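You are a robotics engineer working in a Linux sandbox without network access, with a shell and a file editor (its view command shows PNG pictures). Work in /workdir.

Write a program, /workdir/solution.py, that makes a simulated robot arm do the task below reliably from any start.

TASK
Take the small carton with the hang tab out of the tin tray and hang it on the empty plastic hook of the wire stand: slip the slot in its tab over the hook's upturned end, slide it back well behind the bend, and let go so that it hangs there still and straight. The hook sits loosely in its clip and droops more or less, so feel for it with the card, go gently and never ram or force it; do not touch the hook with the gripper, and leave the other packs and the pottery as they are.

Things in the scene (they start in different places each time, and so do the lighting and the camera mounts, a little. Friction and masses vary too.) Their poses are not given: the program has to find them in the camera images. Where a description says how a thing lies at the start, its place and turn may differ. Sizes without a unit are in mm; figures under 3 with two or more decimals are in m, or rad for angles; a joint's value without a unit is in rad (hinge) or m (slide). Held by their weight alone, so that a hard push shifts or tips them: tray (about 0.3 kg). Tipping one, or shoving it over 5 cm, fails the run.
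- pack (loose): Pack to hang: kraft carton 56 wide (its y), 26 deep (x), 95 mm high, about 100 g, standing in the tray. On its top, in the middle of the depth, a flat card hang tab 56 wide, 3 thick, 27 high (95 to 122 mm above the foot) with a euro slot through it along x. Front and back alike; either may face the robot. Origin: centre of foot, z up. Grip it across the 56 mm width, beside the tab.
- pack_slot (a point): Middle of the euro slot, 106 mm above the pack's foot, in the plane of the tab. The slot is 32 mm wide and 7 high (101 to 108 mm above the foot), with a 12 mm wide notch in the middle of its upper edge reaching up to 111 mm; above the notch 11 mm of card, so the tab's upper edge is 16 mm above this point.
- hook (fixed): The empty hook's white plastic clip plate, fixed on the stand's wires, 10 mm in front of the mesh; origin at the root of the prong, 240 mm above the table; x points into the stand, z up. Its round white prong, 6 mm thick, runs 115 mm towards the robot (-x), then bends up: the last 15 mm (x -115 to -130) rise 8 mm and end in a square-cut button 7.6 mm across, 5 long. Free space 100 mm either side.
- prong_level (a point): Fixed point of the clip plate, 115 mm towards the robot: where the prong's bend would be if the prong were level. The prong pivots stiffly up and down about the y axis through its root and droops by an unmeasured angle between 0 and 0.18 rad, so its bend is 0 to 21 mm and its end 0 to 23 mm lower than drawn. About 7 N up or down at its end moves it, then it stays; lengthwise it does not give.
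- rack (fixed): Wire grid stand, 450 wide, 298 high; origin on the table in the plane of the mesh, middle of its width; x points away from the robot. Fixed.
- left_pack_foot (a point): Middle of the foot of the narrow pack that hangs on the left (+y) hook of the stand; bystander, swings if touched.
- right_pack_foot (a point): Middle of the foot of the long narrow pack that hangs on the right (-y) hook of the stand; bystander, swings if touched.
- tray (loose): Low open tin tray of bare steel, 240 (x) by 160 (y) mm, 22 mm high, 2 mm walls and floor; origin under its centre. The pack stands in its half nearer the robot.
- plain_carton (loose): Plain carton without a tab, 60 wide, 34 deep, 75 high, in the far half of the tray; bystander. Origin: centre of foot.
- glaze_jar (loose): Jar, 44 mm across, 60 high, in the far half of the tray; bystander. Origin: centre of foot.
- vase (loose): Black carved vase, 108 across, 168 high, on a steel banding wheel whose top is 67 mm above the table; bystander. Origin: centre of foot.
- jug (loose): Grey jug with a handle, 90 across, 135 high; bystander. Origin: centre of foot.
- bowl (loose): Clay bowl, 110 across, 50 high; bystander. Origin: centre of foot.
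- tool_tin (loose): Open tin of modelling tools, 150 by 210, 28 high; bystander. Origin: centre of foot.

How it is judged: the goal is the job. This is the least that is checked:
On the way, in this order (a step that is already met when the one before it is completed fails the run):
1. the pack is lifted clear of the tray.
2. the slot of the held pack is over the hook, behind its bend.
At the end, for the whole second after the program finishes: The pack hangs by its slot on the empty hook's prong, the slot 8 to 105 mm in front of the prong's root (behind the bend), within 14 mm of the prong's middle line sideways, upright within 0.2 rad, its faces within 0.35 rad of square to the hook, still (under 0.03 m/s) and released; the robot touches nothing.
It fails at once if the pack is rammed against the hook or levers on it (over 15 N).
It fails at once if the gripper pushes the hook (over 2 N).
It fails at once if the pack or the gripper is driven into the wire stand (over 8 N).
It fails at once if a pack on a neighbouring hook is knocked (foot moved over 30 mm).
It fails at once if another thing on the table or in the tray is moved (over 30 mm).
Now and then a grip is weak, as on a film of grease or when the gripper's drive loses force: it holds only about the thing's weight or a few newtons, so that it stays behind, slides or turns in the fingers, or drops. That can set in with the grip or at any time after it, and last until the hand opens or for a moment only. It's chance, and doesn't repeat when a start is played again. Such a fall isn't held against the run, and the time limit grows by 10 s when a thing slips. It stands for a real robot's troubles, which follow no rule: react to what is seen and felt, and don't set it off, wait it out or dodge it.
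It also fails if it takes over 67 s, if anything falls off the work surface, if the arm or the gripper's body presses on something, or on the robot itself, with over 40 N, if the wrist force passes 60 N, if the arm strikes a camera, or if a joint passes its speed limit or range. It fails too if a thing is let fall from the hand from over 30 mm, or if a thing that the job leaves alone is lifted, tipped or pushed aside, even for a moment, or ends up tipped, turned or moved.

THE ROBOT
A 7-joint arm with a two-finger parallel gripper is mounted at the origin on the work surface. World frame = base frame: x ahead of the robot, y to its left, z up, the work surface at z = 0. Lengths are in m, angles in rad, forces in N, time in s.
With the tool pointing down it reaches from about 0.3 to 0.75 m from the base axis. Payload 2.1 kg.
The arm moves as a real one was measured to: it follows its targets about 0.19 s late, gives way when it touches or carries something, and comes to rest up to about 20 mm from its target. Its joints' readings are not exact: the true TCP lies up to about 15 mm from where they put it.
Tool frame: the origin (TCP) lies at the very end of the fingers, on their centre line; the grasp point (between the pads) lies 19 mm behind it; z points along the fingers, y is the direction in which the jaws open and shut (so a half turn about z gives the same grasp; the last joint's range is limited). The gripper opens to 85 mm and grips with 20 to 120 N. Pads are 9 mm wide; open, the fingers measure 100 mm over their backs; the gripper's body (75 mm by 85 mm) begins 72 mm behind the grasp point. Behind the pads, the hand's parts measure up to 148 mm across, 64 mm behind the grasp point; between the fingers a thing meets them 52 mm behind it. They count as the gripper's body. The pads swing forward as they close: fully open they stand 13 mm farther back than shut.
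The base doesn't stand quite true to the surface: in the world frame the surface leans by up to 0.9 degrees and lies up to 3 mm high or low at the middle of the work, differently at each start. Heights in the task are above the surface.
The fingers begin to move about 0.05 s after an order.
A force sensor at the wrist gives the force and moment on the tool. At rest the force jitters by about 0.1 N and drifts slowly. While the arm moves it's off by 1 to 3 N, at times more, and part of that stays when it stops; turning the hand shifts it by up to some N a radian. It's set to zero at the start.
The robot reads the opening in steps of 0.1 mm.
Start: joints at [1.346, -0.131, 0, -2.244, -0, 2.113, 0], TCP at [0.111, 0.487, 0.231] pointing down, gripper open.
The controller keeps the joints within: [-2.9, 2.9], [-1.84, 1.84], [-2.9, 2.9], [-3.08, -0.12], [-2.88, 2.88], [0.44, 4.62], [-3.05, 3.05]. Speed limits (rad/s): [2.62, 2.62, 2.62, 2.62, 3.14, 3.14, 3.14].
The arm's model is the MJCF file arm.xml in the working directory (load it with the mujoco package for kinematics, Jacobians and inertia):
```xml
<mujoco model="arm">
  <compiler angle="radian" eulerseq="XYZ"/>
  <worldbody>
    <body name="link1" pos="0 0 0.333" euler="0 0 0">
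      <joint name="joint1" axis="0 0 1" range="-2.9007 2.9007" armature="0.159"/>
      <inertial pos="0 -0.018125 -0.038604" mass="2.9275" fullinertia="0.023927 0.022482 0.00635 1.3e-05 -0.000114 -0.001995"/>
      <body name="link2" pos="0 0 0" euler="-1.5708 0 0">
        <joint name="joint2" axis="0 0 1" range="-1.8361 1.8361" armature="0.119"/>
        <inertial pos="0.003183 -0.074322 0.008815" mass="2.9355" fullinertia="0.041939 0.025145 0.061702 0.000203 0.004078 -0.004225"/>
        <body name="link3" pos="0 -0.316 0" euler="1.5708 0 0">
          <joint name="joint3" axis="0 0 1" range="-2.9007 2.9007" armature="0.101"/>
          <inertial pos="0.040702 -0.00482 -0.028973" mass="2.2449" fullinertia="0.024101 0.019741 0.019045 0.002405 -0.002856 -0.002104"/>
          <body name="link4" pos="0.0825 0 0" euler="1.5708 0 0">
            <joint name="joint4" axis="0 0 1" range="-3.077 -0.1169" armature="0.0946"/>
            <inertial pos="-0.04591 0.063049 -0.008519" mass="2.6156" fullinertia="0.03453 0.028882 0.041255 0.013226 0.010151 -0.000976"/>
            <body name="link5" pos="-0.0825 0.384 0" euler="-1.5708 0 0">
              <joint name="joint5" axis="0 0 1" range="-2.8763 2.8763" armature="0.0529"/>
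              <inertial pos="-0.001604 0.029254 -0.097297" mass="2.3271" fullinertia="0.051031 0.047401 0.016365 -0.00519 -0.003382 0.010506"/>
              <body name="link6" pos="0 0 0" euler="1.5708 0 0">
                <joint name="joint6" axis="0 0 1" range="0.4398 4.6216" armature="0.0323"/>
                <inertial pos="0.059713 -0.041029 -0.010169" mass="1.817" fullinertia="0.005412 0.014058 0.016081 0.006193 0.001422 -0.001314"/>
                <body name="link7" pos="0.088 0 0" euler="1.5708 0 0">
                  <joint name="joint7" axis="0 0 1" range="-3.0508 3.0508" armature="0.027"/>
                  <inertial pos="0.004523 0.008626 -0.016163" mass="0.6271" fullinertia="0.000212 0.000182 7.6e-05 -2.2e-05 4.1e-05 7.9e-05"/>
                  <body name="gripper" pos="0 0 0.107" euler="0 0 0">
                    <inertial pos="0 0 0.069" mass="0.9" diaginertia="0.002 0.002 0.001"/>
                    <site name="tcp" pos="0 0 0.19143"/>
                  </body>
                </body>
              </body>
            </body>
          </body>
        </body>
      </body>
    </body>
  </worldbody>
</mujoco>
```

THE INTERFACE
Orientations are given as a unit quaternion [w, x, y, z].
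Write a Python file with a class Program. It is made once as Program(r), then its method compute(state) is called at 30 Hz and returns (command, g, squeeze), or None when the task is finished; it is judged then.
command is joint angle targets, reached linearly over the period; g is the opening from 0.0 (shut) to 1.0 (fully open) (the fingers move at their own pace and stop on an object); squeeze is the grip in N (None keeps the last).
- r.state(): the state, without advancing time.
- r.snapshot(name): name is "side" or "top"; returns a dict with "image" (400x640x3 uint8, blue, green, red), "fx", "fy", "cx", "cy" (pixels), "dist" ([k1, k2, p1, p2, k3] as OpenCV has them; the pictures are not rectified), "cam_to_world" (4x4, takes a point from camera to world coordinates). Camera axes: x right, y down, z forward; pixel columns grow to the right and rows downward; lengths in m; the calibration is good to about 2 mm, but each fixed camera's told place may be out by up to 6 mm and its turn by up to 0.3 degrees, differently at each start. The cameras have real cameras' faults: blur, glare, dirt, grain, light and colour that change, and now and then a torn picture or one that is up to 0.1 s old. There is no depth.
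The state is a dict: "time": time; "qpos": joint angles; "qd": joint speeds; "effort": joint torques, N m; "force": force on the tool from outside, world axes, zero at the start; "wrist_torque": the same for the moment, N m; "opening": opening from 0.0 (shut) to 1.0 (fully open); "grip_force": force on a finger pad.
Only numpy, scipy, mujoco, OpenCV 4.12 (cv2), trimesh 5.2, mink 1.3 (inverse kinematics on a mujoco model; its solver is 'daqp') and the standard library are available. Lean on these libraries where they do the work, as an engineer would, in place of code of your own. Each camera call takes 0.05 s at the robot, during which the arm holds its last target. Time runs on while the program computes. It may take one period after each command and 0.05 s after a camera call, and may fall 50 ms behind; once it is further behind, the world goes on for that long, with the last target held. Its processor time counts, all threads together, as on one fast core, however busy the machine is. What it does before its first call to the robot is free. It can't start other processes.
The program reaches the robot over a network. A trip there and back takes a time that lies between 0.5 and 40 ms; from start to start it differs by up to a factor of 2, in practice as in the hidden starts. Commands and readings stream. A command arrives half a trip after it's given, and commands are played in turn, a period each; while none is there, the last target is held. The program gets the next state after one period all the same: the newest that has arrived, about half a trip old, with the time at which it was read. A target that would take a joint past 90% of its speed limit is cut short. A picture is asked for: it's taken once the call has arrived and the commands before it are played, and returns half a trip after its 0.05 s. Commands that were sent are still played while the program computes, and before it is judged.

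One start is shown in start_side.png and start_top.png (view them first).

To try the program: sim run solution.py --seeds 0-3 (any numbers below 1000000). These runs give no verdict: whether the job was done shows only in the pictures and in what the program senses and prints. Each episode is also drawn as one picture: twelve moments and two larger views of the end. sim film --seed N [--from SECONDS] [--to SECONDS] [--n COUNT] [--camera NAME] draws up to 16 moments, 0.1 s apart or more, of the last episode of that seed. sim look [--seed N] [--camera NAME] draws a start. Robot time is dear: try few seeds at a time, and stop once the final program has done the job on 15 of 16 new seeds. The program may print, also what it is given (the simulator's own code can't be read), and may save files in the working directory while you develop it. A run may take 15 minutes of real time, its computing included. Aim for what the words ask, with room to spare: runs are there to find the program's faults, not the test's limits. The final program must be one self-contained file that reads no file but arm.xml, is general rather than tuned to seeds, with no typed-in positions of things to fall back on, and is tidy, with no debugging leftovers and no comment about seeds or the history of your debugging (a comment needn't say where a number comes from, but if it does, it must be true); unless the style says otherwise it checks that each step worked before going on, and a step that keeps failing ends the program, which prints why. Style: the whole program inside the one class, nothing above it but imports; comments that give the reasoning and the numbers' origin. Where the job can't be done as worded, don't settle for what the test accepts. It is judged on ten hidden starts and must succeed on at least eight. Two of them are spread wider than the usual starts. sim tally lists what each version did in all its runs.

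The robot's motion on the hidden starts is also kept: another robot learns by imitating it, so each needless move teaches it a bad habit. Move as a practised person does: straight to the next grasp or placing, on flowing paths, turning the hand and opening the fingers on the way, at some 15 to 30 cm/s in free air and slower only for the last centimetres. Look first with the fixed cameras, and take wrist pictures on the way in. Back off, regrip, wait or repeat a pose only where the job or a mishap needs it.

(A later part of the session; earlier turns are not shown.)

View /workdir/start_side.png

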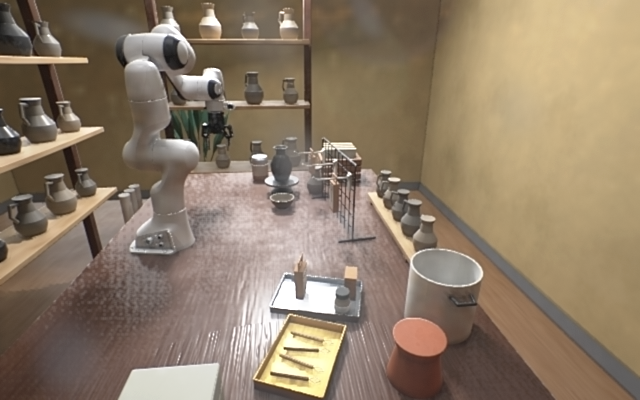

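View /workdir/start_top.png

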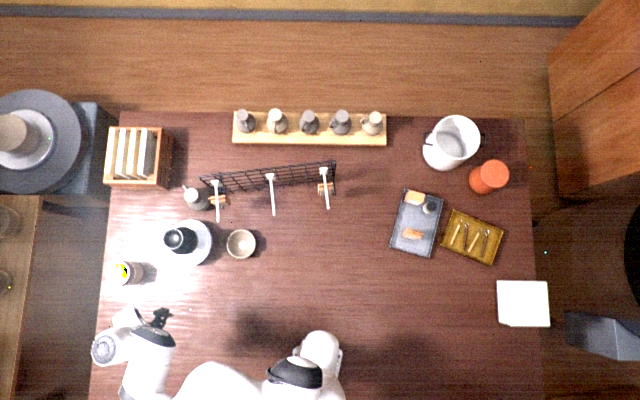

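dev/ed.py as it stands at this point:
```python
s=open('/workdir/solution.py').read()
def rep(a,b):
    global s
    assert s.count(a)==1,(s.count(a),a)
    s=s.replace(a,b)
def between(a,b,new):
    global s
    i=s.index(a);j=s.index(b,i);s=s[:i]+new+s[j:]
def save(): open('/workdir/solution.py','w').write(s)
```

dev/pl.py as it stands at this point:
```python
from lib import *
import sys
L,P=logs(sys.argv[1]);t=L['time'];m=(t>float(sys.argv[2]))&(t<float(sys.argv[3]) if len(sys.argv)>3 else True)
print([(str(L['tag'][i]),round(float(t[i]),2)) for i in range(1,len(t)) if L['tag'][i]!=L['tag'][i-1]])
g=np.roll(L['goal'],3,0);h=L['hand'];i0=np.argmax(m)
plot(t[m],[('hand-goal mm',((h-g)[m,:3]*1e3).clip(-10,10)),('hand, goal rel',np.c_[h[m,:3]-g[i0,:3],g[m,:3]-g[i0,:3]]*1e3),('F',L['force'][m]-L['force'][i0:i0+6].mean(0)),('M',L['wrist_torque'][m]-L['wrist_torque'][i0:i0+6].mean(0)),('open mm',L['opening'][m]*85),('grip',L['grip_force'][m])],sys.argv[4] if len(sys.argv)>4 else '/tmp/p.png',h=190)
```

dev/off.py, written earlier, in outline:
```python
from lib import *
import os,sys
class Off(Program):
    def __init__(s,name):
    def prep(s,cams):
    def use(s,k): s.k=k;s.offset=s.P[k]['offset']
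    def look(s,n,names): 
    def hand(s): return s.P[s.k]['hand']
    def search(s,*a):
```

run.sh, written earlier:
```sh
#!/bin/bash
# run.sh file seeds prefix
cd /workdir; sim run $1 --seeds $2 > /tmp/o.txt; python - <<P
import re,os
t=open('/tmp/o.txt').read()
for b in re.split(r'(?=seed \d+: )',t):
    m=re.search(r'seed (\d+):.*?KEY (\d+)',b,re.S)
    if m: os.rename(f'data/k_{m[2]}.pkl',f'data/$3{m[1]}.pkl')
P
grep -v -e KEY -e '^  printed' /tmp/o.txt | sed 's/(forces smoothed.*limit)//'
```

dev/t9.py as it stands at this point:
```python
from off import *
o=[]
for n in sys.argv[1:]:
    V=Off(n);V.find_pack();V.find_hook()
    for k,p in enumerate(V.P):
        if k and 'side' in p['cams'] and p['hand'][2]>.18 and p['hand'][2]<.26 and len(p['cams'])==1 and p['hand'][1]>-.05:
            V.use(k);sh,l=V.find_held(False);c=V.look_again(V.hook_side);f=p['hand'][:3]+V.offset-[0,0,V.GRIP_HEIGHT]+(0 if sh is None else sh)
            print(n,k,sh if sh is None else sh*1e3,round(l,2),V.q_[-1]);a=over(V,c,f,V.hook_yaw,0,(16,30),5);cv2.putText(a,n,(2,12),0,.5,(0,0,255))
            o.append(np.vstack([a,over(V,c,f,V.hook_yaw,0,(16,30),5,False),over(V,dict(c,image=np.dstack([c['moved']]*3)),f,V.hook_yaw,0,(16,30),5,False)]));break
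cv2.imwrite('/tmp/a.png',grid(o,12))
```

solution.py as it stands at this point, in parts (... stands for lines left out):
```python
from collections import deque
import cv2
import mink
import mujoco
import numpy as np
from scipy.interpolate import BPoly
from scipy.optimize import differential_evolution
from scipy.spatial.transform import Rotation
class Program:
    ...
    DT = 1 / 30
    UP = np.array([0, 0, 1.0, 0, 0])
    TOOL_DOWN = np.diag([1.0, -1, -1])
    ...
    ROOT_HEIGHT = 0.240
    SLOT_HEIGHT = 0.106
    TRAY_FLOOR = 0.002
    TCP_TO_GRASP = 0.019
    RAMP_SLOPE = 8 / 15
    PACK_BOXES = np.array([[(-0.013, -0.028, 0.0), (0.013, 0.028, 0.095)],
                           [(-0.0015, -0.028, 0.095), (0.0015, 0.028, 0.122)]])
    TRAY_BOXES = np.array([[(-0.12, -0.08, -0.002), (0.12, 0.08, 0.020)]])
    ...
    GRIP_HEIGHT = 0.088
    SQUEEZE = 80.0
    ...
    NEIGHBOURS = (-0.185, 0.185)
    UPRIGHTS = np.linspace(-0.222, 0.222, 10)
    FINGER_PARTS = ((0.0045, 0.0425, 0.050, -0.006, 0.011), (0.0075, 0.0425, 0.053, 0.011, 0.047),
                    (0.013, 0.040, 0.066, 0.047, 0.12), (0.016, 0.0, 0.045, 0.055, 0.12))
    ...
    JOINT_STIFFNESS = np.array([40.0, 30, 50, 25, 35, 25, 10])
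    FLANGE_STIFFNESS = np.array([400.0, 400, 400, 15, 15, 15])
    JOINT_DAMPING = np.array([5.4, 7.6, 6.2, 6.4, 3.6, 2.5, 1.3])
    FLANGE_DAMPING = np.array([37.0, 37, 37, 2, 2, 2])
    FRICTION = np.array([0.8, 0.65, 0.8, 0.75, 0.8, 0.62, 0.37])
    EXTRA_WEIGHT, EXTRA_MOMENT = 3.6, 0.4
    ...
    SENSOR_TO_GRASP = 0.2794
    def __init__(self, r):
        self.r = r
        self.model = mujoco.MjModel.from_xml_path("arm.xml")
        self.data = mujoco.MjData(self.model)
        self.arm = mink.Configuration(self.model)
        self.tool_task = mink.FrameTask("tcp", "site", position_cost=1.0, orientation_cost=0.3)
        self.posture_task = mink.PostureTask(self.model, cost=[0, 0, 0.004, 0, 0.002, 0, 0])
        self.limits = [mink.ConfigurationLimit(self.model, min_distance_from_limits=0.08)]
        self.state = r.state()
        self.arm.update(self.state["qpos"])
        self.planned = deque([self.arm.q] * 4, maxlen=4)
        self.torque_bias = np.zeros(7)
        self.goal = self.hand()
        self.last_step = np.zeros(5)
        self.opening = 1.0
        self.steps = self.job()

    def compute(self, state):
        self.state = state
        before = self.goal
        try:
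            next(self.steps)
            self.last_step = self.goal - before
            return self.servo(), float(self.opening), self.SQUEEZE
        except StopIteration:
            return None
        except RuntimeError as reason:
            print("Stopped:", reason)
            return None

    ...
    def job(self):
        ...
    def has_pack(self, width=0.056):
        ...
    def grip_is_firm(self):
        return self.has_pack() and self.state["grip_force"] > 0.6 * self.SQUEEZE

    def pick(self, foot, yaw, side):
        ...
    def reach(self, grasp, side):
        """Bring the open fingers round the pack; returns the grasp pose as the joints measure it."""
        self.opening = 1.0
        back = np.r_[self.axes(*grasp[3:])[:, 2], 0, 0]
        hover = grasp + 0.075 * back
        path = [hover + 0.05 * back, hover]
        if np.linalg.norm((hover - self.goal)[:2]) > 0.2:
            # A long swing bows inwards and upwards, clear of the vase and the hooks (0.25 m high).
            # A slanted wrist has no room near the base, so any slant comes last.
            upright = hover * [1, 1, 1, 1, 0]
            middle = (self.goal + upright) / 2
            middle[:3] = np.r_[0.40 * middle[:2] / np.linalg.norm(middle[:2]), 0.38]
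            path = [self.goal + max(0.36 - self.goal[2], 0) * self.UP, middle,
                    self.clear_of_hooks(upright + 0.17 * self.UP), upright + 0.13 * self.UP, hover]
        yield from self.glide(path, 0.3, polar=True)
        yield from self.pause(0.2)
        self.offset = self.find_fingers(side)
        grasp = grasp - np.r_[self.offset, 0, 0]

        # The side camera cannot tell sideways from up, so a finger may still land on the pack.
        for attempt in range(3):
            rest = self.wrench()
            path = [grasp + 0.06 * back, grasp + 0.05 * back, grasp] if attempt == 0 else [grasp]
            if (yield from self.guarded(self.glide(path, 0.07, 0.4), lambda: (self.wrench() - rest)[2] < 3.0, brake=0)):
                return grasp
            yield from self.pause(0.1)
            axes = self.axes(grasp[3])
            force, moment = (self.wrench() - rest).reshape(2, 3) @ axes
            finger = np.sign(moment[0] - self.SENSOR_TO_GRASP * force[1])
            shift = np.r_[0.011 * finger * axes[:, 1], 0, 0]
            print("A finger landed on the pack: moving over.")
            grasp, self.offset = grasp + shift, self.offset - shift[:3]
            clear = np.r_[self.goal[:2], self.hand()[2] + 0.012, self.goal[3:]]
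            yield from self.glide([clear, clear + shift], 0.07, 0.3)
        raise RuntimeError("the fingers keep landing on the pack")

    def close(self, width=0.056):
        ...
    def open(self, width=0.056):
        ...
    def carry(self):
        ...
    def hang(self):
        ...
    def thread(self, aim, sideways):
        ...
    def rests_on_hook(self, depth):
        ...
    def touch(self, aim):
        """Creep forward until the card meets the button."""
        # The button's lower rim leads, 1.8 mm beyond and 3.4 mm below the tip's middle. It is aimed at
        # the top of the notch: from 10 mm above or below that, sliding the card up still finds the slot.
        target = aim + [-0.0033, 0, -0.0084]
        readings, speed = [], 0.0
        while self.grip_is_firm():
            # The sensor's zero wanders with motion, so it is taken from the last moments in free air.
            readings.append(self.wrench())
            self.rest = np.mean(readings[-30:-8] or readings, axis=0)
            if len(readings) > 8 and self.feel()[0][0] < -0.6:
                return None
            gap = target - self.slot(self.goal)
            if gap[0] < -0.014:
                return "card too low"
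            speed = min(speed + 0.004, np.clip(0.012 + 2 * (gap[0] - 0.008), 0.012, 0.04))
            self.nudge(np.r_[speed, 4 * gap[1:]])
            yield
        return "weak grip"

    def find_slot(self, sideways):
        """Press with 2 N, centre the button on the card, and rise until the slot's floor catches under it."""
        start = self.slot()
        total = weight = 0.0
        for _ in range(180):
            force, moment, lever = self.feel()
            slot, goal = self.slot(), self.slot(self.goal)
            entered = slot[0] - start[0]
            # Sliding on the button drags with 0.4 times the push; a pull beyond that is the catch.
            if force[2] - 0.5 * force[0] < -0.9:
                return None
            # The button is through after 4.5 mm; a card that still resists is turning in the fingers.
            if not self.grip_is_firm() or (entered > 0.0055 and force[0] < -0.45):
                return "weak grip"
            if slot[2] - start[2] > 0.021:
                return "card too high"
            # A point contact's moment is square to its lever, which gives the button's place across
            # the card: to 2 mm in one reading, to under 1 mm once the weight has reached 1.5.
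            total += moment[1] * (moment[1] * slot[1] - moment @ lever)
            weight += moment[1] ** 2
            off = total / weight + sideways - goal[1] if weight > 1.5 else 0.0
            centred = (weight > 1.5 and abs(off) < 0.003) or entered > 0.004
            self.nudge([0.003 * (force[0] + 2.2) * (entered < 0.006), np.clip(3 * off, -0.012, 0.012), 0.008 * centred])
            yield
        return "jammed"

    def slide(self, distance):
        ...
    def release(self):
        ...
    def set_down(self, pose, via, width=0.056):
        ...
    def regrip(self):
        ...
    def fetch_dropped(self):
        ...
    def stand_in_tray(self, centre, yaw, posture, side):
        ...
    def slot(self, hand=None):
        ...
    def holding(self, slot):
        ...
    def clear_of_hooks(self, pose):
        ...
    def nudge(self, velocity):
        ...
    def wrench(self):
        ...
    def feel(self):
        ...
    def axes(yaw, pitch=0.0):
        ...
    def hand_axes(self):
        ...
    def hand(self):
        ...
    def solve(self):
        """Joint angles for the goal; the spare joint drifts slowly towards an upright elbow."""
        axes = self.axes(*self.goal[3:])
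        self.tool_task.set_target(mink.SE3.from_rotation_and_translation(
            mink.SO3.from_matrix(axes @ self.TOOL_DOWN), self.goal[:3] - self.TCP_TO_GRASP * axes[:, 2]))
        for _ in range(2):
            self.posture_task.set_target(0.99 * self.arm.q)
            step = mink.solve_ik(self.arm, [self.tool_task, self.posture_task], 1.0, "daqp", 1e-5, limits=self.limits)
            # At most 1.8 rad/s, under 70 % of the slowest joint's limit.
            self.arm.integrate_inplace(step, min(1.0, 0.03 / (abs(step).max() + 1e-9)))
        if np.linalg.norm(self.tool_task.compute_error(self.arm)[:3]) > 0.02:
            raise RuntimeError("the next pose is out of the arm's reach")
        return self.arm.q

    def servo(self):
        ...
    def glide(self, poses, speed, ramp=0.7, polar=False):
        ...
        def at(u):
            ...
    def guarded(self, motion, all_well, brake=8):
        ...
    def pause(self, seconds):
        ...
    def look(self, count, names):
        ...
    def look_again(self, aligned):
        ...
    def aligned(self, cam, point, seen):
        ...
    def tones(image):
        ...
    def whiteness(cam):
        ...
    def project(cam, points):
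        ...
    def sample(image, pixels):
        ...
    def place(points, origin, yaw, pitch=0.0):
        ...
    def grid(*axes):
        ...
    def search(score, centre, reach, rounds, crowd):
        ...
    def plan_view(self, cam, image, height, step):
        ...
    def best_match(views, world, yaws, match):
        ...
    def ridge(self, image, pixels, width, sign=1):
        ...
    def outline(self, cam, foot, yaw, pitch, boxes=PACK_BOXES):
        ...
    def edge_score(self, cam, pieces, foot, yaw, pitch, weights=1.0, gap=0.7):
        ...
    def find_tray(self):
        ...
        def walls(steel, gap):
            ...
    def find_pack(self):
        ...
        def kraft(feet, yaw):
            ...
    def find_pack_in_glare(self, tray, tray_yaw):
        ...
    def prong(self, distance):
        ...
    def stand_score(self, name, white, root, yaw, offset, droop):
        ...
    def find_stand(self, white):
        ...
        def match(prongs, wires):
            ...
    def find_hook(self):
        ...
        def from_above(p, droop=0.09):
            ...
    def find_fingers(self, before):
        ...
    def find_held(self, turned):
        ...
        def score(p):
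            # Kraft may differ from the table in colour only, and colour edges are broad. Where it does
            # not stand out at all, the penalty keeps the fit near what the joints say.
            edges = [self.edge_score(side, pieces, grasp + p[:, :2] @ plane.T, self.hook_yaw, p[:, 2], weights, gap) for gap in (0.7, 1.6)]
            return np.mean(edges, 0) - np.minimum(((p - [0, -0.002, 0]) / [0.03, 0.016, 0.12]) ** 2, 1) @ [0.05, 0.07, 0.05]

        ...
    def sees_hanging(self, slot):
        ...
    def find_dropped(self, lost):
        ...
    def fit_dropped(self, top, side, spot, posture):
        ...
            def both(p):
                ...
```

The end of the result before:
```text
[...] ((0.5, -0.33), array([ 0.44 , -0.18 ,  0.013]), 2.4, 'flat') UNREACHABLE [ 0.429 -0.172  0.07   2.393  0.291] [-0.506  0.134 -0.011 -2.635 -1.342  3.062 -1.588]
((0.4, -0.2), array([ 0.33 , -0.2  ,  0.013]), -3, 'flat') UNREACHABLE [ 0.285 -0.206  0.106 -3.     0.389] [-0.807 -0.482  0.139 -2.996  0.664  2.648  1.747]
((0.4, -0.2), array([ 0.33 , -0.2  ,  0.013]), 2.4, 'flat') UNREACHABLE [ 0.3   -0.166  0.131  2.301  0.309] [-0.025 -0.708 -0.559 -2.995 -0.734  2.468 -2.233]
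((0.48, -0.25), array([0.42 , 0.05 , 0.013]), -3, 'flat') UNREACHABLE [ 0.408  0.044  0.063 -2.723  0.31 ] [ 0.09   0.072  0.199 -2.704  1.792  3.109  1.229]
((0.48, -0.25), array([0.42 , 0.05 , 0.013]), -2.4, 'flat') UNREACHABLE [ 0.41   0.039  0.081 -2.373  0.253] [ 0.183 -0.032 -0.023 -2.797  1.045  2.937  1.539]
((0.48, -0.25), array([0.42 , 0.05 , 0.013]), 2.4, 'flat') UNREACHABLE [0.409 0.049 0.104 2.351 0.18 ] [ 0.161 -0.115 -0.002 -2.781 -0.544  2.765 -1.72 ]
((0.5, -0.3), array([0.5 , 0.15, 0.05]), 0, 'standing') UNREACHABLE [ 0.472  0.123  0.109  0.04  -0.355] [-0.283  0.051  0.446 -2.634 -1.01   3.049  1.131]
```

```bash
cd /workdir/dev; python - <<'E'
from ed import *
rep('''        if np.linalg.norm(self.tool_task.compute_error(self.arm)[:3]) > 0.02:
            raise RuntimeError("the next pose is out of the arm's reach")
''','')
rep('''arc, u)):
            yield
''','''arc, u)):
            yield
            # Where the wrist has to swing round, the path waits for the joints.
            for waited in range(46):
                if np.linalg.norm(self.tool_task.compute_error(self.arm)[:3]) < 0.004:
                    break
                if waited == 45:
                    raise RuntimeError("the next pose is out of the arm's reach")
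                yield
''')
rep('''It is aimed at
        # the top of the notch: from 10 mm above or below that, sliding the card up still finds the slot.
        target = aim + [-0.0033, 0, -0.0084]''','''It is aimed just
        # under the notch's top: from 12 mm above to 8 mm below that, sliding the card up finds the slot.
        target = aim + [-0.0033, 0, -0.007]''')
rep("[0, -0.002, 0]) /","[0, -0.003, 0]) /")
save()
E
OMP_NUM_THREADS=1 python kin.py | tail -28; cd ..; cat solution.py dev/devlog.py > dev/cur.py; dev/run.sh dev/cur.py 10-11 c;  dev/run.sh dev/cur.py 20-31 c
```

```text
the pack lies under the hooks, where the hand cannot reach it safely
the pack lies under the hooks, where the hand cannot reach it safely
the pack lies under the hooks, where the hand cannot reach it safely
((0.5, -0.33), array([ 0.44 , -0.18 ,  0.013]), -3, 'flat') [ 11.7    1.8   22.77   0.13   0.27 107.86]
((0.5, -0.33), array([ 0.44 , -0.18 ,  0.013]), -2.4, 'flat') [  0.12   1.75  21.6    0.13   0.27 105.75]
((0.5, -0.33), array([ 0.44 , -0.18 ,  0.013]), -1.57, 'flat') [  0.09   1.54  20.57   0.13   0.27 102.92]
((0.5, -0.33), array([ 0.44 , -0.18 ,  0.013]), -0.7, 'flat') [ 0.09  1.55 19.57  0.13  0.27 95.23]
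((0.5, -0.33), array([ 0.44 , -0.18 ,  0.013]), 0, 'flat') [ 0.09  1.55 19.    0.13  0.27 71.1 ]
((0.5, -0.33), array([ 0.44 , -0.18 ,  0.013]), 0.8, 'flat') [ 0.09  1.55 18.87  0.13  0.27 10.12]
((0.5, -0.33), array([ 0.44 , -0.18 ,  0.013]), 1.57, 'flat') [ 0.09  1.58 19.43  0.13  0.27 47.07]
((0.5, -0.33), array([ 0.44 , -0.18 ,  0.013]), 2.4, 'flat') [11.68  1.8  20.97  0.13  0.27 88.79]
((0.4, -0.2), array([ 0.33 , -0.2  ,  0.013]), -3, 'flat') [ 14.21   1.8   22.63   0.13   0.22 134.76]
((0.4, -0.2), array([ 0.33 , -0.2  ,  0.013]), -2.4, 'flat') [  0.13   1.77  21.47   0.13   0.27 134.76]
((0.4, -0.2), array([ 0.33 , -0.2  ,  0.013]), -1.57, 'flat') [  0.13   1.7   20.4    0.13   0.27 126.65]
((0.4, -0.2), array([ 0.33 , -0.2  ,  0.013]), -0.7, 'flat') [  0.13   1.7   19.3    0.13   0.27 121.77]
((0.4, -0.2), array([ 0.33 , -0.2  ,  0.013]), 0, 'flat') [  0.13   1.71  18.53   0.13   0.27 125.09]
((0.4, -0.2), array([ 0.33 , -0.2  ,  0.013]), 0.8, 'flat') [ 0.14  1.71 18.13  0.13  0.27 74.82]
((0.4, -0.2), array([ 0.33 , -0.2  ,  0.013]), 1.57, 'flat') [  7.56   1.8   18.83   0.13   0.26 130.62]
((0.4, -0.2), array([ 0.33 , -0.2  ,  0.013]), 2.4, 'flat') [ 16.53   1.8    7.13   0.26   0.21 140.56]
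((0.48, -0.25), array([0.42 , 0.05 , 0.013]), -3, 'flat') [16.36  1.8  22.37  0.13  0.22 49.18]
((0.48, -0.25), array([0.42 , 0.05 , 0.013]), -2.4, 'flat') [11.52  1.8  21.53  0.13  0.24 51.49]
((0.48, -0.25), array([0.42 , 0.05 , 0.013]), -1.57, 'flat') [ 0.11  1.64 20.2   0.13  0.27 35.94]
((0.48, -0.25), array([0.42 , 0.05 , 0.013]), -0.7, 'flat') [  0.     0.73   2.8    0.26   0.27 132.56]
((0.48, -0.25), array([0.42 , 0.05 , 0.013]), 0, 'flat') [  0.     0.73   2.8    0.26   0.27 132.56]
((0.48, -0.25), array([0.42 , 0.05 , 0.013]), 0.8, 'flat') [  0.     0.73   2.8    0.26   0.27 132.56]
((0.48, -0.25), array([0.42 , 0.05 , 0.013]), 1.57, 'flat') [ 0.11  1.64 19.17  0.13  0.27 44.55]
((0.48, -0.25), array([0.42 , 0.05 , 0.013]), 2.4, 'flat') [ 8.84  1.8  20.13  0.13  0.27 47.78]
((0.5, -0.3), array([0.5 , 0.15, 0.05]), 0, 'standing') [12.69  1.8  18.53  0.22  0.26 57.19]
seed 10: ran (20.19 s, 0.73 s of it while the program computed)
  peaks : {'wrist_N': 3.44, 'joint_speed': 0.35}
    0.5 tip [541.47 174.69 248.15] -0.13 -0.0 pack [ 482.53 -237.36] -0.1 [0.62, 0.6, 0.82, 2.63, 1.55, 2.62]
    5.6 fingers [-6.29  7.55  6.45]
    7.8 closed 53.5 83.83 first 56.65
    10.9 held [-0.75  0.1  -4.1 ] 0.04 0.7
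    14.2 touch [-2.1   0.07 -7.01] moved [5.38 3.27 4.88] None
    16.7 slid [ 6.103e+01 -3.000e-02 -9.540e+00] [0.5  0.46 2.25] True grip 84.18
    The pack hangs on the hook.
seed 11: ran (21.09 s, 1.02 s of it while the program computed)
  peaks : {'wrist_N': 5.24, 'joint_speed': 0.3}
    0.5 tip [544.87 108.22 233.5 ] 0.08 0.11 pack [ 497.96 -257.52] -0.4 [0.37, 0.37, 0.53, 0.44, 0.49, 3.45, 1.95, 3.46]
    6.0 fingers [-8.57  5.66  4.19]
    8.2 closed 53.4 83.64 first 79.59
    11.1 held [-2.77 -0.23 -4.19] 0.01 0.6
    14.4 touch [-0.26  0.15 -6.96] moved [4.21 3.55 5.6 ] None
    17.0 slid [61.21 -0.17 -0.72] [0.82 0.26 1.42] True grip 83.76
    The pack hangs on the hook.
seed 10 drawn, picture: /workdir/pics/film_85_10.png
seed 11 drawn, picture: /workdir/pics/film_85_11.png
2 run
seed 20: ran (21.77 s, 0.92 s of it while the program computed)
  peaks : {'wrist_N': 5.17, 'joint_speed': 0.32}
    0.5 tip [532.36 141.67 224.93] -0.03 0.18 pack [ 448.11 -406.75] 0.51 [0.69, 0.69, 0.71, 2.74, 1.78, 2.74]
    6.3 fingers [-4.53 -4.96 -4.17]
    8.4 closed 53.4 83.73 first 61.73
    11.9 held [ 4.62 -0.13  2.74] -0.02 0.74
    15.2 touch [-6.02 -0.17 -6.92] moved [ 4.76 -4.25  9.79] None
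    17.8 slid [ 6.105e+01 -4.000e-02  2.940e+00] [1.42 0.74 1.29] True grip 83.69
    The pack hangs on the hook.
seed 21: ran (21.29 s, 0.86 s of it while the program computed)
  peaks : {'wrist_N': 4.83, 'joint_speed': 0.24}
    0.5 tip [540.89 192.27 223.49] 0.13 0.19 pack [ 481.36 -269.31] -0.57 [0.69, 0.69, 0.86, 3.74, 1.69, 3.75]
    5.9 fingers [0.38 2.87 2.56]
    8.1 closed 53.5 83.82 first 71.98
    11.3 held [-1.35 -0.17  3.02] 0.01 0.64
    14.7 touch [-4.24  0.03 -7.03] moved [ 4.46 -6.94  9.65] None
    17.3 slid [60.84  0.62  2.36] [1.15 0.71 1.98] True grip 84.07
    The pack hangs on the hook.
seed 22: ran (21.75 s, 0.82 s of it while the program computed)
  peaks : {'wrist_N': 4.44, 'joint_speed': 0.39}
    0.5 tip [523.38  26.95 235.84] -0.05 0.09 pack [ 473.93 -429.09] 0.5 [0.67, 0.67, 0.8, 2.75, 2.28, 2.75]
    6.3 fingers [-4.45  5.37  3.66]
    8.5 closed 53.5 83.83 first 67.51
    11.8 held [-3.02  0.16 -0.31] 0.02 0.7
    15.2 touch [-0.63 -0.09 -6.97] moved [3.9  4.76 5.47] None
    17.8 slid [61.2   0.37 -2.56] [0.84 0.17 1.82] True grip 84.02
    The pack hangs on the hook.
seed 23: ran (21.87 s, 0.82 s of it while the program computed)
  peaks : {'wrist_N': 5.05, 'joint_speed': 0.35}
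    0.5 tip [540.65 153.04 239.94] 0.01 0.06 pack [ 509.03 -362.36] -0.1 [0.7, 0.71, 0.8, 3.22, 1.57, 3.22]
    6.2 fingers [-3.82 -2.34 -2.31]
    8.3 closed 53.5 83.7 first 55.13
    11.6 held [-3.66 -0.05  0.32] -0.0 0.69
    15.3 touch [-1.85  0.05 -7.03] moved [ 5.18 -2.56  8.92] None
    17.9 slid [60.93  0.84 -5.62] [0.91 0.67 2.87] True grip 84.52
    The pack hangs on the hook.
seed 24: ran (21.22 s, 0.88 s of it while the program computed)
  peaks : {'wrist_N': 4.06, 'joint_speed': 0.28}
    0.5 tip [551.65 111.22 233.78] -0.05 0.11 pack [ 416.87 -338.86] 0.0 [0.69, 0.69, 0.84, 2.77, 1.59, 2.77]
    6.1 fingers [-8.92 10.74  9.39]
    8.4 closed 53.5 83.97 first 69.34
    11.5 held [-5.37  0.27 -8.27] 0.05 0.49
    15.1 touch [-1.09  0.14 -6.99] moved [ 4.18 -5.07  7.1 ] None
    17.6 slid [61.14  0.87 -2.44] [0.88 0.71 2.68] True grip 84.65
    The pack hangs on the hook.
seed 25: ran (21.28 s, 0.73 s of it while the program computed)
  peaks : {'wrist_N': 4.69, 'joint_speed': 0.34}
    0.5 tip [560.46 153.84 235.32] -0.08 0.1 pack [ 509.14 -313.48] 0.32 [0.69, 0.69, 0.8, 3.65, 2.05, 3.65]
    5.8 fingers [-3.74  4.07  3.01]
    8.0 closed 53.4 83.66 first 55.13
    11.3 held [-10.53   0.84  -0.34] 0.02 0.57
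    14.7 touch [-2.86 -0.08 -6.98] moved [4.78 1.65 7.32] None
    17.2 slid [61.02  0.31 -2.71] [0.69 0.17 1.32] True grip 83.99
    The pack hangs on the hook.
seed 26: ran (28.46 s, 0.92 s of it while the program computed)
  peaks : {'wrist_N': 7.91, 'joint_speed': 0.35}
    0.5 tip [520.01 131.51 245.36] -0.07 0.02 pack [ 467.29 -311.38] -0.15 [0.6, 0.58, 0.77, 3.75, 1.98, 3.74]
    6.0 fingers [-11.55   3.82   2.25]
    8.2 closed 53.4 83.96 first 69.34
    The grip is not to be trusted: setting the pack down to grip it again.
    15.2 closed 53.4 83.85 first 56.65
    18.4 held [-3.2   0.22 -0.9 ] -0.04 0.8
    21.9 touch [-1.53  0.07 -6.96] moved [ 4.66 -4.61  6.83] None
    24.5 slid [61.07  0.75 -7.32] [1.22 0.7  2.13] True grip 84.4
    The pack hangs on the hook.
seed 27: ran (20.58 s, 0.88 s of it while the program computed)
  peaks : {'wrist_N': 3.59, 'joint_speed': 0.33}
    0.5 tip [518.54 137.06 234.33] 0.06 0.11 pack [ 501.23 -233.87] -0.56 [0.63, 0.63, 0.89, 2.6, 1.4, 2.59]
    5.8 fingers [ 0.69 -0.65 -0.57]
    7.9 closed 53.3 83.76 first 57.36
    10.8 held [-8.88 -0.52 -3.33] -0.01 0.53
    14.3 touch [-2.03  0.2  -6.97] moved [ 4.73 -1.41  7.27] None
    16.9 slid [61.19  0.65 -1.92] [0.64 0.63 2.28] True grip 84.55
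    The pack hangs on the hook.
seed 28: ran (22.38 s, 0.82 s of it while the program computed)
  peaks : {'wrist_N': 4.34, 'joint_speed': 0.31}
    0.5 tip [549.25 183.35 233.95] 0.02 0.11 pack [ 480.08 -336.13] 0.3 [0.66, 0.66, 0.79, 2.53, 1.31, 2.53]
    6.1 fingers [-3.21  3.71  2.78]
    8.3 closed 53.5 83.93 first 55.13
    11.6 held [-8.98 -0.18 -5.21] -0.02 0.55
    15.8 touch [-1.29 -0.1  -6.94] moved [ 4.44 -9.6   9.48] None
    18.4 slid [61.11  0.43 -2.56] [0.78 0.53 1.5 ] True grip 83.93
    The pack hangs on the hook.
seed 29: ran (21.96 s, 0.83 s of it while the program computed)
  peaks : {'wrist_N': 5.29, 'joint_speed': 0.38}
    0.5 tip [511.56 233.38 229.41] -0.16 0.14 pack [ 462.96 -388.95] -0.01 [0.55, 0.55, 0.82, 2.62, 1.21, 2.62]
    6.2 fingers [-2.53  1.35  0.9 ]
    8.4 closed 53.6 83.88 first 75.23
    12.2 held [-5.46  0.9   6.17] 0.03 0.53
    15.9 touch [-0.9  -0.06 -6.97] moved [ 4.44 -5.24  6.92] None
    18.5 slid [60.88  0.18  0.74] [0.58 0.81 2.29] True grip 84.06
    The pack hangs on the hook.
seed 30: ran (19.66 s, 0.79 s of it while the program computed)
  peaks : {'wrist_N': 6.77, 'joint_speed': 0.29}
    0.5 tip [506.81  38.11 244.09] -0.0 0.03 pack [ 404.11 -219.78] 0.03 [0.69, 0.68, 0.84, 3.79, 1.89, 3.79]
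    5.5 fingers [-3.5   3.58  3.45]
    7.7 closed 53.5 82.64 first 61.73
    10.2 held [-7.83  0.03 -3.7 ] 0.01 0.64
    13.6 touch [-4.51  0.09 -7.06] moved [5.44 1.36 8.65] None
    16.2 slid [61.09  0.34 -7.44] [0.86 0.15 1.99] True grip 83.12
    The pack hangs on the hook.
seed 31: ran (69.73 s, 2.92 s of it while the program computed)
  peaks : {'wrist_N': 9.51, 'joint_speed': 0.36}
    0.5 tip [553.56 222.4  236.1 ] -0.16 0.09 pack [ 509.28 -295.41] -0.28 [0.5, 0.5, 0.78, 2.73, 2.35, 2.73]
    5.9 fingers [ 7.14 13.9  13.06]
    8.2 closed 53.81 83.68 first 64.26
    11.7 held [-2.37  0.38 -7.29] -0.01 0.51
    15.1 touch [-4.47 -0.32 -7.09] moved [5.78 5.84 6.87] weak grip
    Threading failed: weak grip
    16.3 slid [-28.     0.51  -0.67] [0.47 0.55 1.89] True grip 84.07
    16.5 held [ 0.15 -0.02 -3.45] 0.0 0.55
    The grip is not to be trusted: setting the pack down to grip it again.
    23.6 closed 53.71 82.93 first 56.65
    27.0 held [-0.84  0.14 -8.53] -0.03 0.5
    30.5 touch [-5.22 -0.43 -7.  ] moved [5.74 8.64 6.62] weak grip
    Threading failed: weak grip
    31.7 slid [-27.8    0.16  -0.94] [0.58 0.5  1.39] True grip 83.22
    31.9 held [ 0.87 -0.14 -3.52] -0.01 0.54
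    The grip is not to be trusted: setting the pack down to grip it again.
    39.0 closed 53.71 80.71 first 56.65
    42.4 held [ 0.82 -0.13 -7.73] -0.02 0.5
    45.7 touch [-4.78 -0.48 -7.05] moved [5.64 6.35 6.96] weak grip
    Threading failed: weak grip
    46.9 slid [-27.77   0.39  -0.42] [0.61 0.25 1.21] True grip 81.0
    47.0 held [ 0.78 -0.13 -3.21] -0.01 0.54
    The grip is not to be trusted: setting the pack down to grip it again.
    54.0 closed 53.81 78.04 first 56.65
    57.5 held [ 1.19 -0.19 -6.9 ] 0.0 0.51
    59.8 touch [-4.59 -0.43 -7.01] moved [1.21 0.89 0.11] weak grip
    Threading failed: weak grip
    61.2 slid [-28.32   1.61   1.77] [1.68 0.41 1.03] True grip 84.08
    61.4 held [ 1.92 -0.31 -3.79] -0.03 0.54
    The grip is not to be trusted: setting the pack down to grip it again.
    68.3 closed 53.6 82.91 first 54.62
    Stopped: the pack could not be hung in four grips
seed 20 drawn, picture: /workdir/pics/film_97_20.png
seed 21 drawn, picture: /workdir/pics/film_97_21.png
seed 22 drawn, picture: /workdir/pics/film_97_22.png
seed 23 drawn, picture: /workdir/pics/film_97_23.png
seed 24 drawn, picture: /workdir/pics/film_97_24.png
seed 25 drawn, picture: /workdir/pics/film_97_25.png
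seed 26 drawn, picture: /workdir/pics/film_97_26.png
seed 27 drawn, picture: /workdir/pics/film_97_27.png
seed 28 drawn, picture: /workdir/pics/film_97_28.png
seed 29 drawn, picture: /workdir/pics/film_97_29.png
seed 30 drawn, picture: /workdir/pics/film_97_30.png
seed 31 drawn, picture: /workdir/pics/film_97_31.png
12 run
```

```bash
cd /workdir/dev; python pl.py c31 13 15.6; python pl.py c31 57.5 61.5 /tmp/q.png
```

View /tmp/p.png

View /tmp/q.png

```text
[('press', 13.47), ('slide', 15.11), ('press', 28.77), ('slide', 30.53), ('press', 44.13), ('slide', 45.7), ('press', 59.21), ('slide', 59.81)]
[('press', 13.47), ('slide', 15.11), ('press', 28.77), ('slide', 30.53), ('press', 44.13), ('slide', 45.7), ('press', 59.21), ('slide', 59.81)]
```

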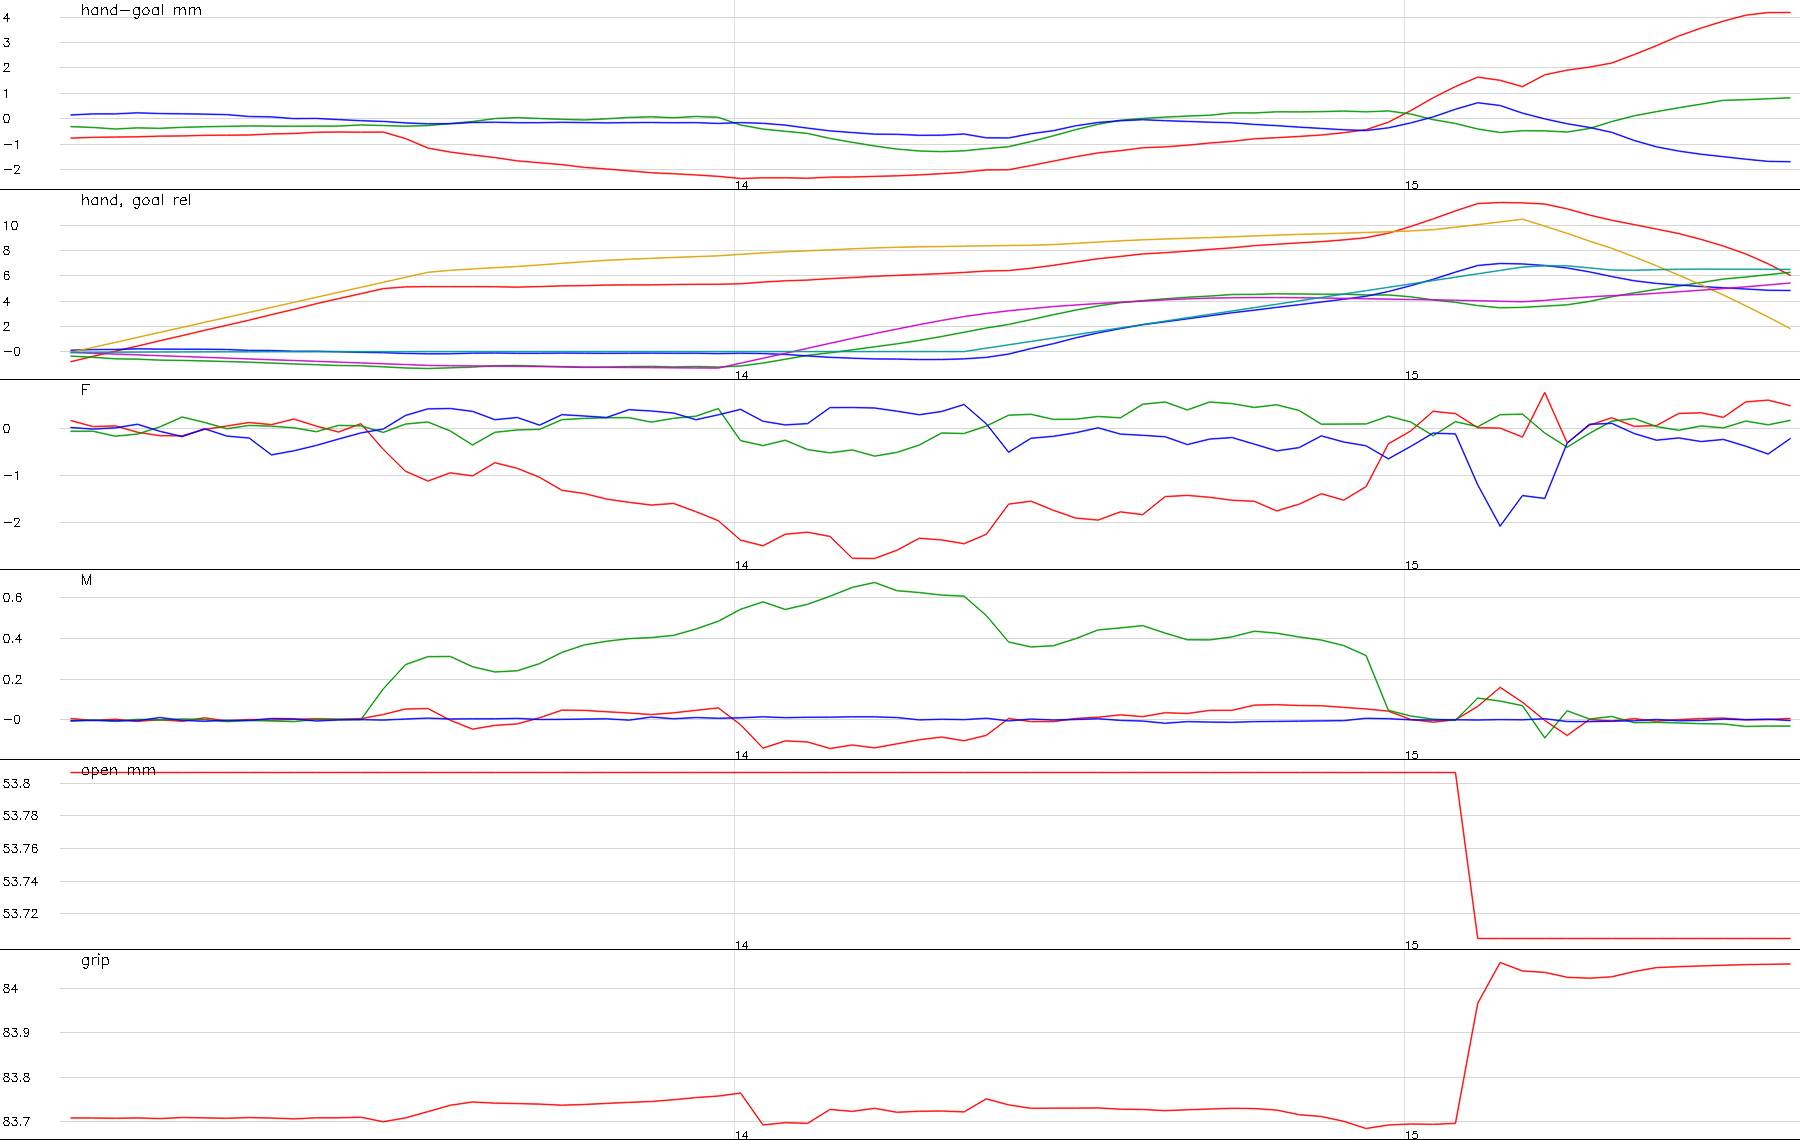

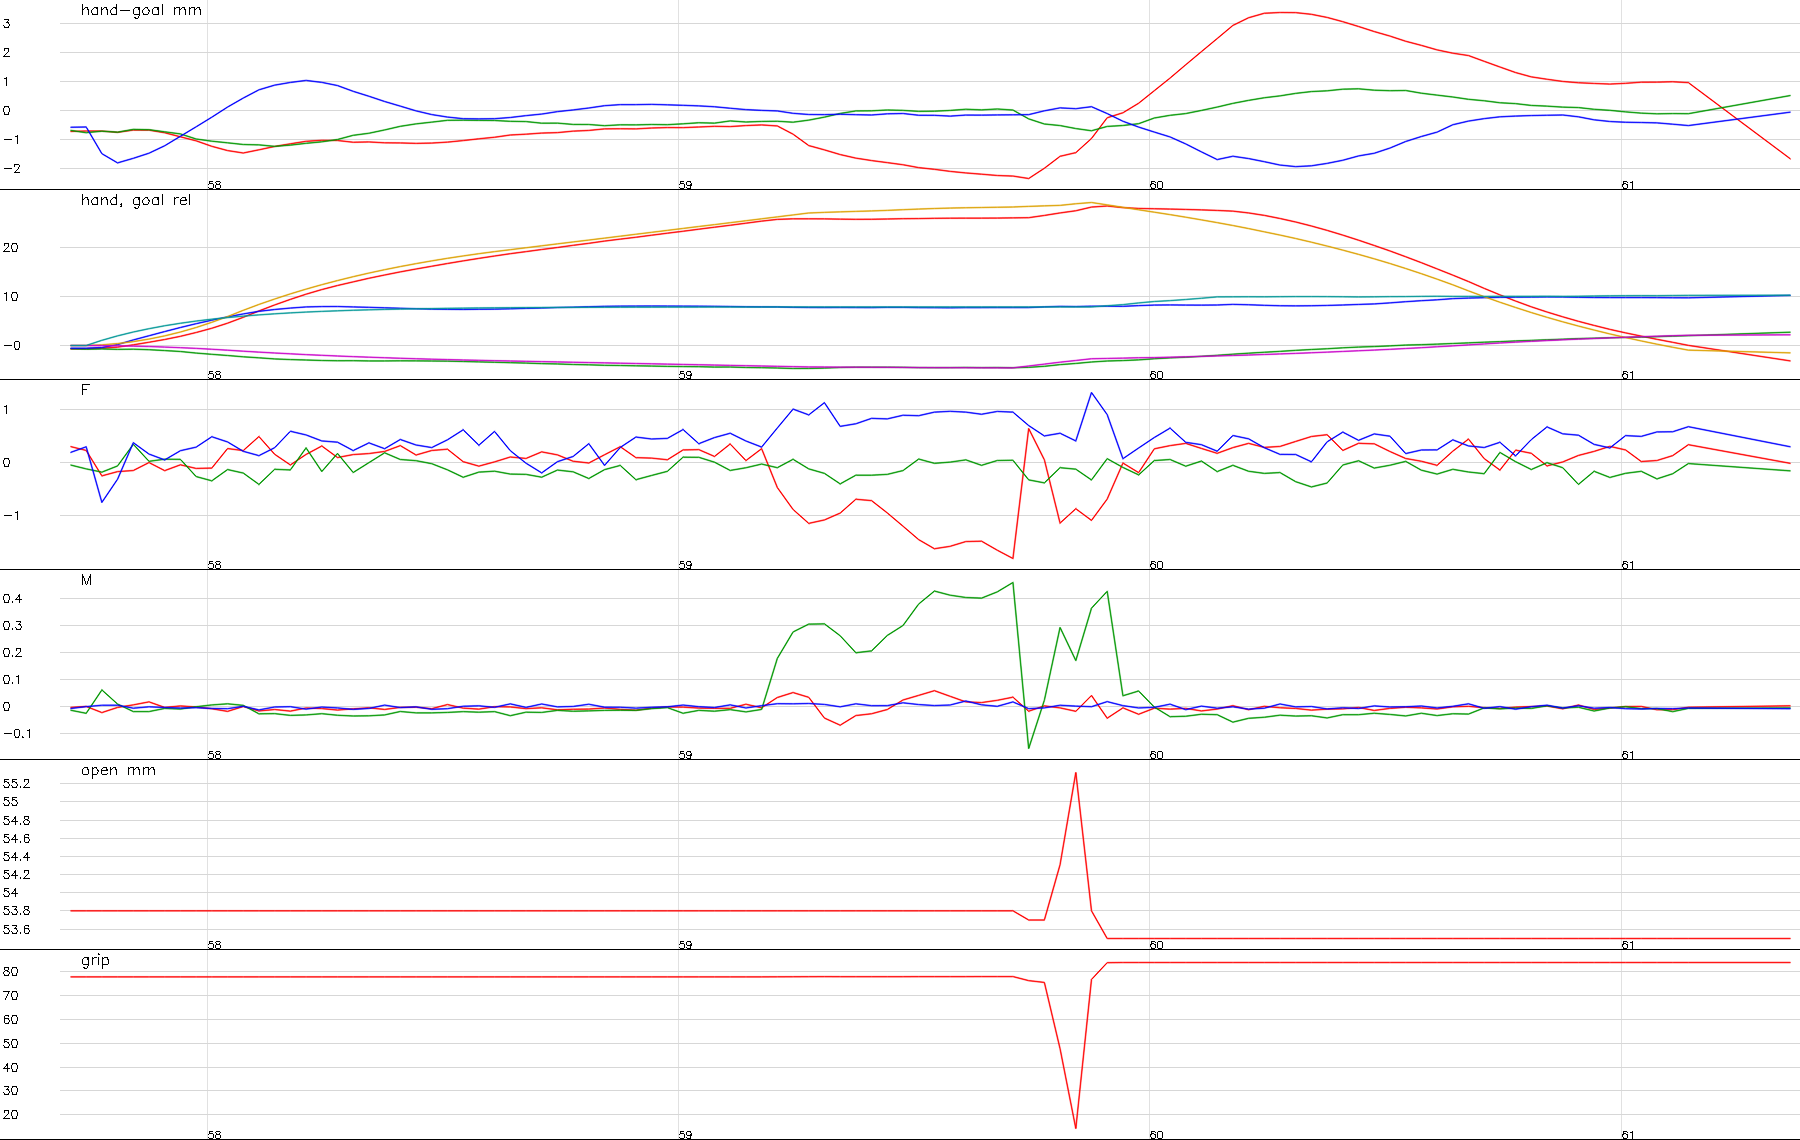

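```bash
cd /workdir/dev; python - <<'E'
from ed import *
rep('''        return self.has_pack() and self.state["grip_force"] > 0.6 * self.SQUEEZE''','''        """A mere dip in the pads' force is let pass: the look before threading shows what it did."""
        return self.has_pack() and self.weak_periods < 6''')
rep('''        before = self.goal
        try:''','''        self.weak_periods = self.weak_periods + 1 if state["grip_force"] < 0.6 * self.SQUEEZE else 0
        before = self.goal
        try:''')
rep("        self.opening = 1.0\n        self.steps","        self.opening = 1.0\n        self.weak_periods = 0\n        self.steps")
rep('''            # The button is through after 4.5 mm; a card that still resists is turning in the fingers.
            if not self.grip_is_firm() or (entered > 0.0055 and force[0] < -0.45):''','''            # The button is through after 4.5 mm; a card that goes on resisting is turning in the fingers.
            yielding = yielding + 1 if entered > 0.0055 and force[0] < -0.3 else 0
            if not self.grip_is_firm() or yielding > 5:''')
rep("total = weight = 0.0","total = weight = yielding = 0")
save()
E
cat > swing.py <<'E'


class Program(Program):
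    def release(s):
        slot = s.slot(); s.goal = s.holding(slot); s.notes['hung'] = slot
        yield from s.open(); t0 = s.state['time']
        yield from s.glide([s.goal + 0.09 * s.UP, s.goal + np.r_[s.frame @ [-0.20, 0, 0.10], 0, 0]], 0.3, 0.5)
        yield from s.pause(.1)
        s.notes['burst'] = [(s.r.snapshot(n), s.r.state()['time'] - t0) for n in ['top', 'side'] * 22]
E
cd ..; cat solution.py dev/devlog.py dev/swing.py > dev/cur.py; dev/run.sh dev/cur.py 31-34 w; cd dev; cat > t10.py <<'E'
from off import *
rows=[]
for n in sys.argv[1:]:
    V=Off(n);V.find_hook();B=V.N['burst'];p=V.tip+V.frame@V.N['hung']
    for k,cam in enumerate((V.scene['top'],V.hook_side)):
        u,v=V.project(cam,p-[0,0,.06]).astype(int);S=np.array([b[0]['image'][v-20:v+20,u-20:u+20] for b in B[k::2]]).astype(np.float32);S*=S.mean()/S.mean((1,2,3),keepdims=True)
        f=lambda x:cv2.resize(x.clip(0,255).astype(np.uint8),None,fx=5,fy=5,interpolation=2)
        rows.append(np.hstack([f(S.mean(0)),f(S[:7].std(0)*8),f(S[-7:].std(0)*8),cv2.resize(S[:,(20,32)[k]].astype(np.uint8),(200,200),interpolation=2)]))
    print(B[0][1],B[-1][1])
cv2.imwrite('/tmp/a.png',grid(rows,2))
E
python t10.py w31 w32 w33 w34
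```

View /tmp/a.png

```text
seed 31: ran (23.6 s, 0.94 s of it while the program computed)
  peaks : {'wrist_N': 3.98, 'joint_speed': 0.36}
    0.5 tip [553.56 222.4  236.1 ] -0.16 0.09 pack [ 509.28 -295.41] -0.28 [0.5, 0.5, 0.78, 2.73, 2.35, 2.73]
    5.9 fingers [ 7.19 14.48 13.58]
    8.3 closed 53.81 83.65 first 66.8
    11.8 held [-2.77  0.45 -7.44] -0.01 0.51
    15.1 touch [-4.62 -0.36 -7.1 ] moved [6.03 5.59 6.75] None
    17.7 slid [61.05 -0.07 -3.26] [1.06 0.37 1.37] True grip 83.91
seed 32: ran (23.11 s, 0.95 s of it while the program computed)
  peaks : {'wrist_N': 4.9, 'joint_speed': 0.37}
    0.5 tip [539.45 205.79 238.35] -0.12 0.07 pack [ 420.65 -183.78] 0.51 [0.76, 0.76, 0.78, 2.94, 1.75, 2.94]
    5.4 fingers [-5.37  4.85  4.82]
    7.6 closed 53.4 83.92 first 75.23
    10.7 held [-2.4   0.28 -2.66] -0.01 0.77
    14.0 touch [-5.97 -0.15 -7.03] moved [ 4.53 -8.57  5.52] None
    16.6 slid [61.31  0.31 -3.34] [0.6  1.   2.48] True grip 84.33
seed 33: ran (24.28 s, 0.82 s of it while the program computed)
  peaks : {'wrist_N': 4.53, 'joint_speed': 0.37}
    0.5 tip [552.33 197.55 230.4 ] -0.01 0.14 pack [ 500.49 -338.62] 0.02 [0.62, 0.62, 0.76, 3.05, 1.79, 3.05]
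    The fingers are not to be seen: going by the joints and by touch.
    6.1 fingers [0. 0. 0.]
    8.2 closed 52.89 83.94 first 55.03
    11.6 held [-6.55  0.05  1.55] -0.0 0.4
    15.0 touch [-5.83 -0.15 -7.08] moved [ 4.75 -3.75  8.98] None
    17.6 slid [60.99  0.23 -0.67] [0.58 0.46 1.84] True grip 84.17
seed 34: ran (23.59 s, 0.87 s of it while the program computed)
  peaks : {'wrist_N': 4.04, 'joint_speed': 0.39}
    0.5 tip [501.27  12.8  238.61] -0.04 0.07 pack [ 395.2  -295.23] 0.34 [0.6, 0.6, 0.74, 2.56, 2.15, 2.56]
    5.9 fingers [-6.12  5.7   5.4 ]
    8.1 closed 53.3 83.84 first 59.9
    10.8 held [-0.75  0.03 -3.78] 0.04 0.48
    14.4 touch [-1.69 -0.08 -7.08] moved [5.52 5.46 5.88] None
    17.0 slid [61.14  0.22 -3.74] [0.88 0.22 2.37] True grip 84.3
seed 31 drawn, picture: /workdir/pics/film_101_31.png
seed 32 drawn, picture: /workdir/pics/film_101_32.png
seed 33 drawn, picture: /workdir/pics/film_101_33.png
seed 34 drawn, picture: /workdir/pics/film_101_34.png
4 run
1.4666999999999994 4.074999999999999
1.4666999999999994 4.324999999999999
1.4666999999999994 4.350000000000001
1.4666999999999994 4.274999999999999
```

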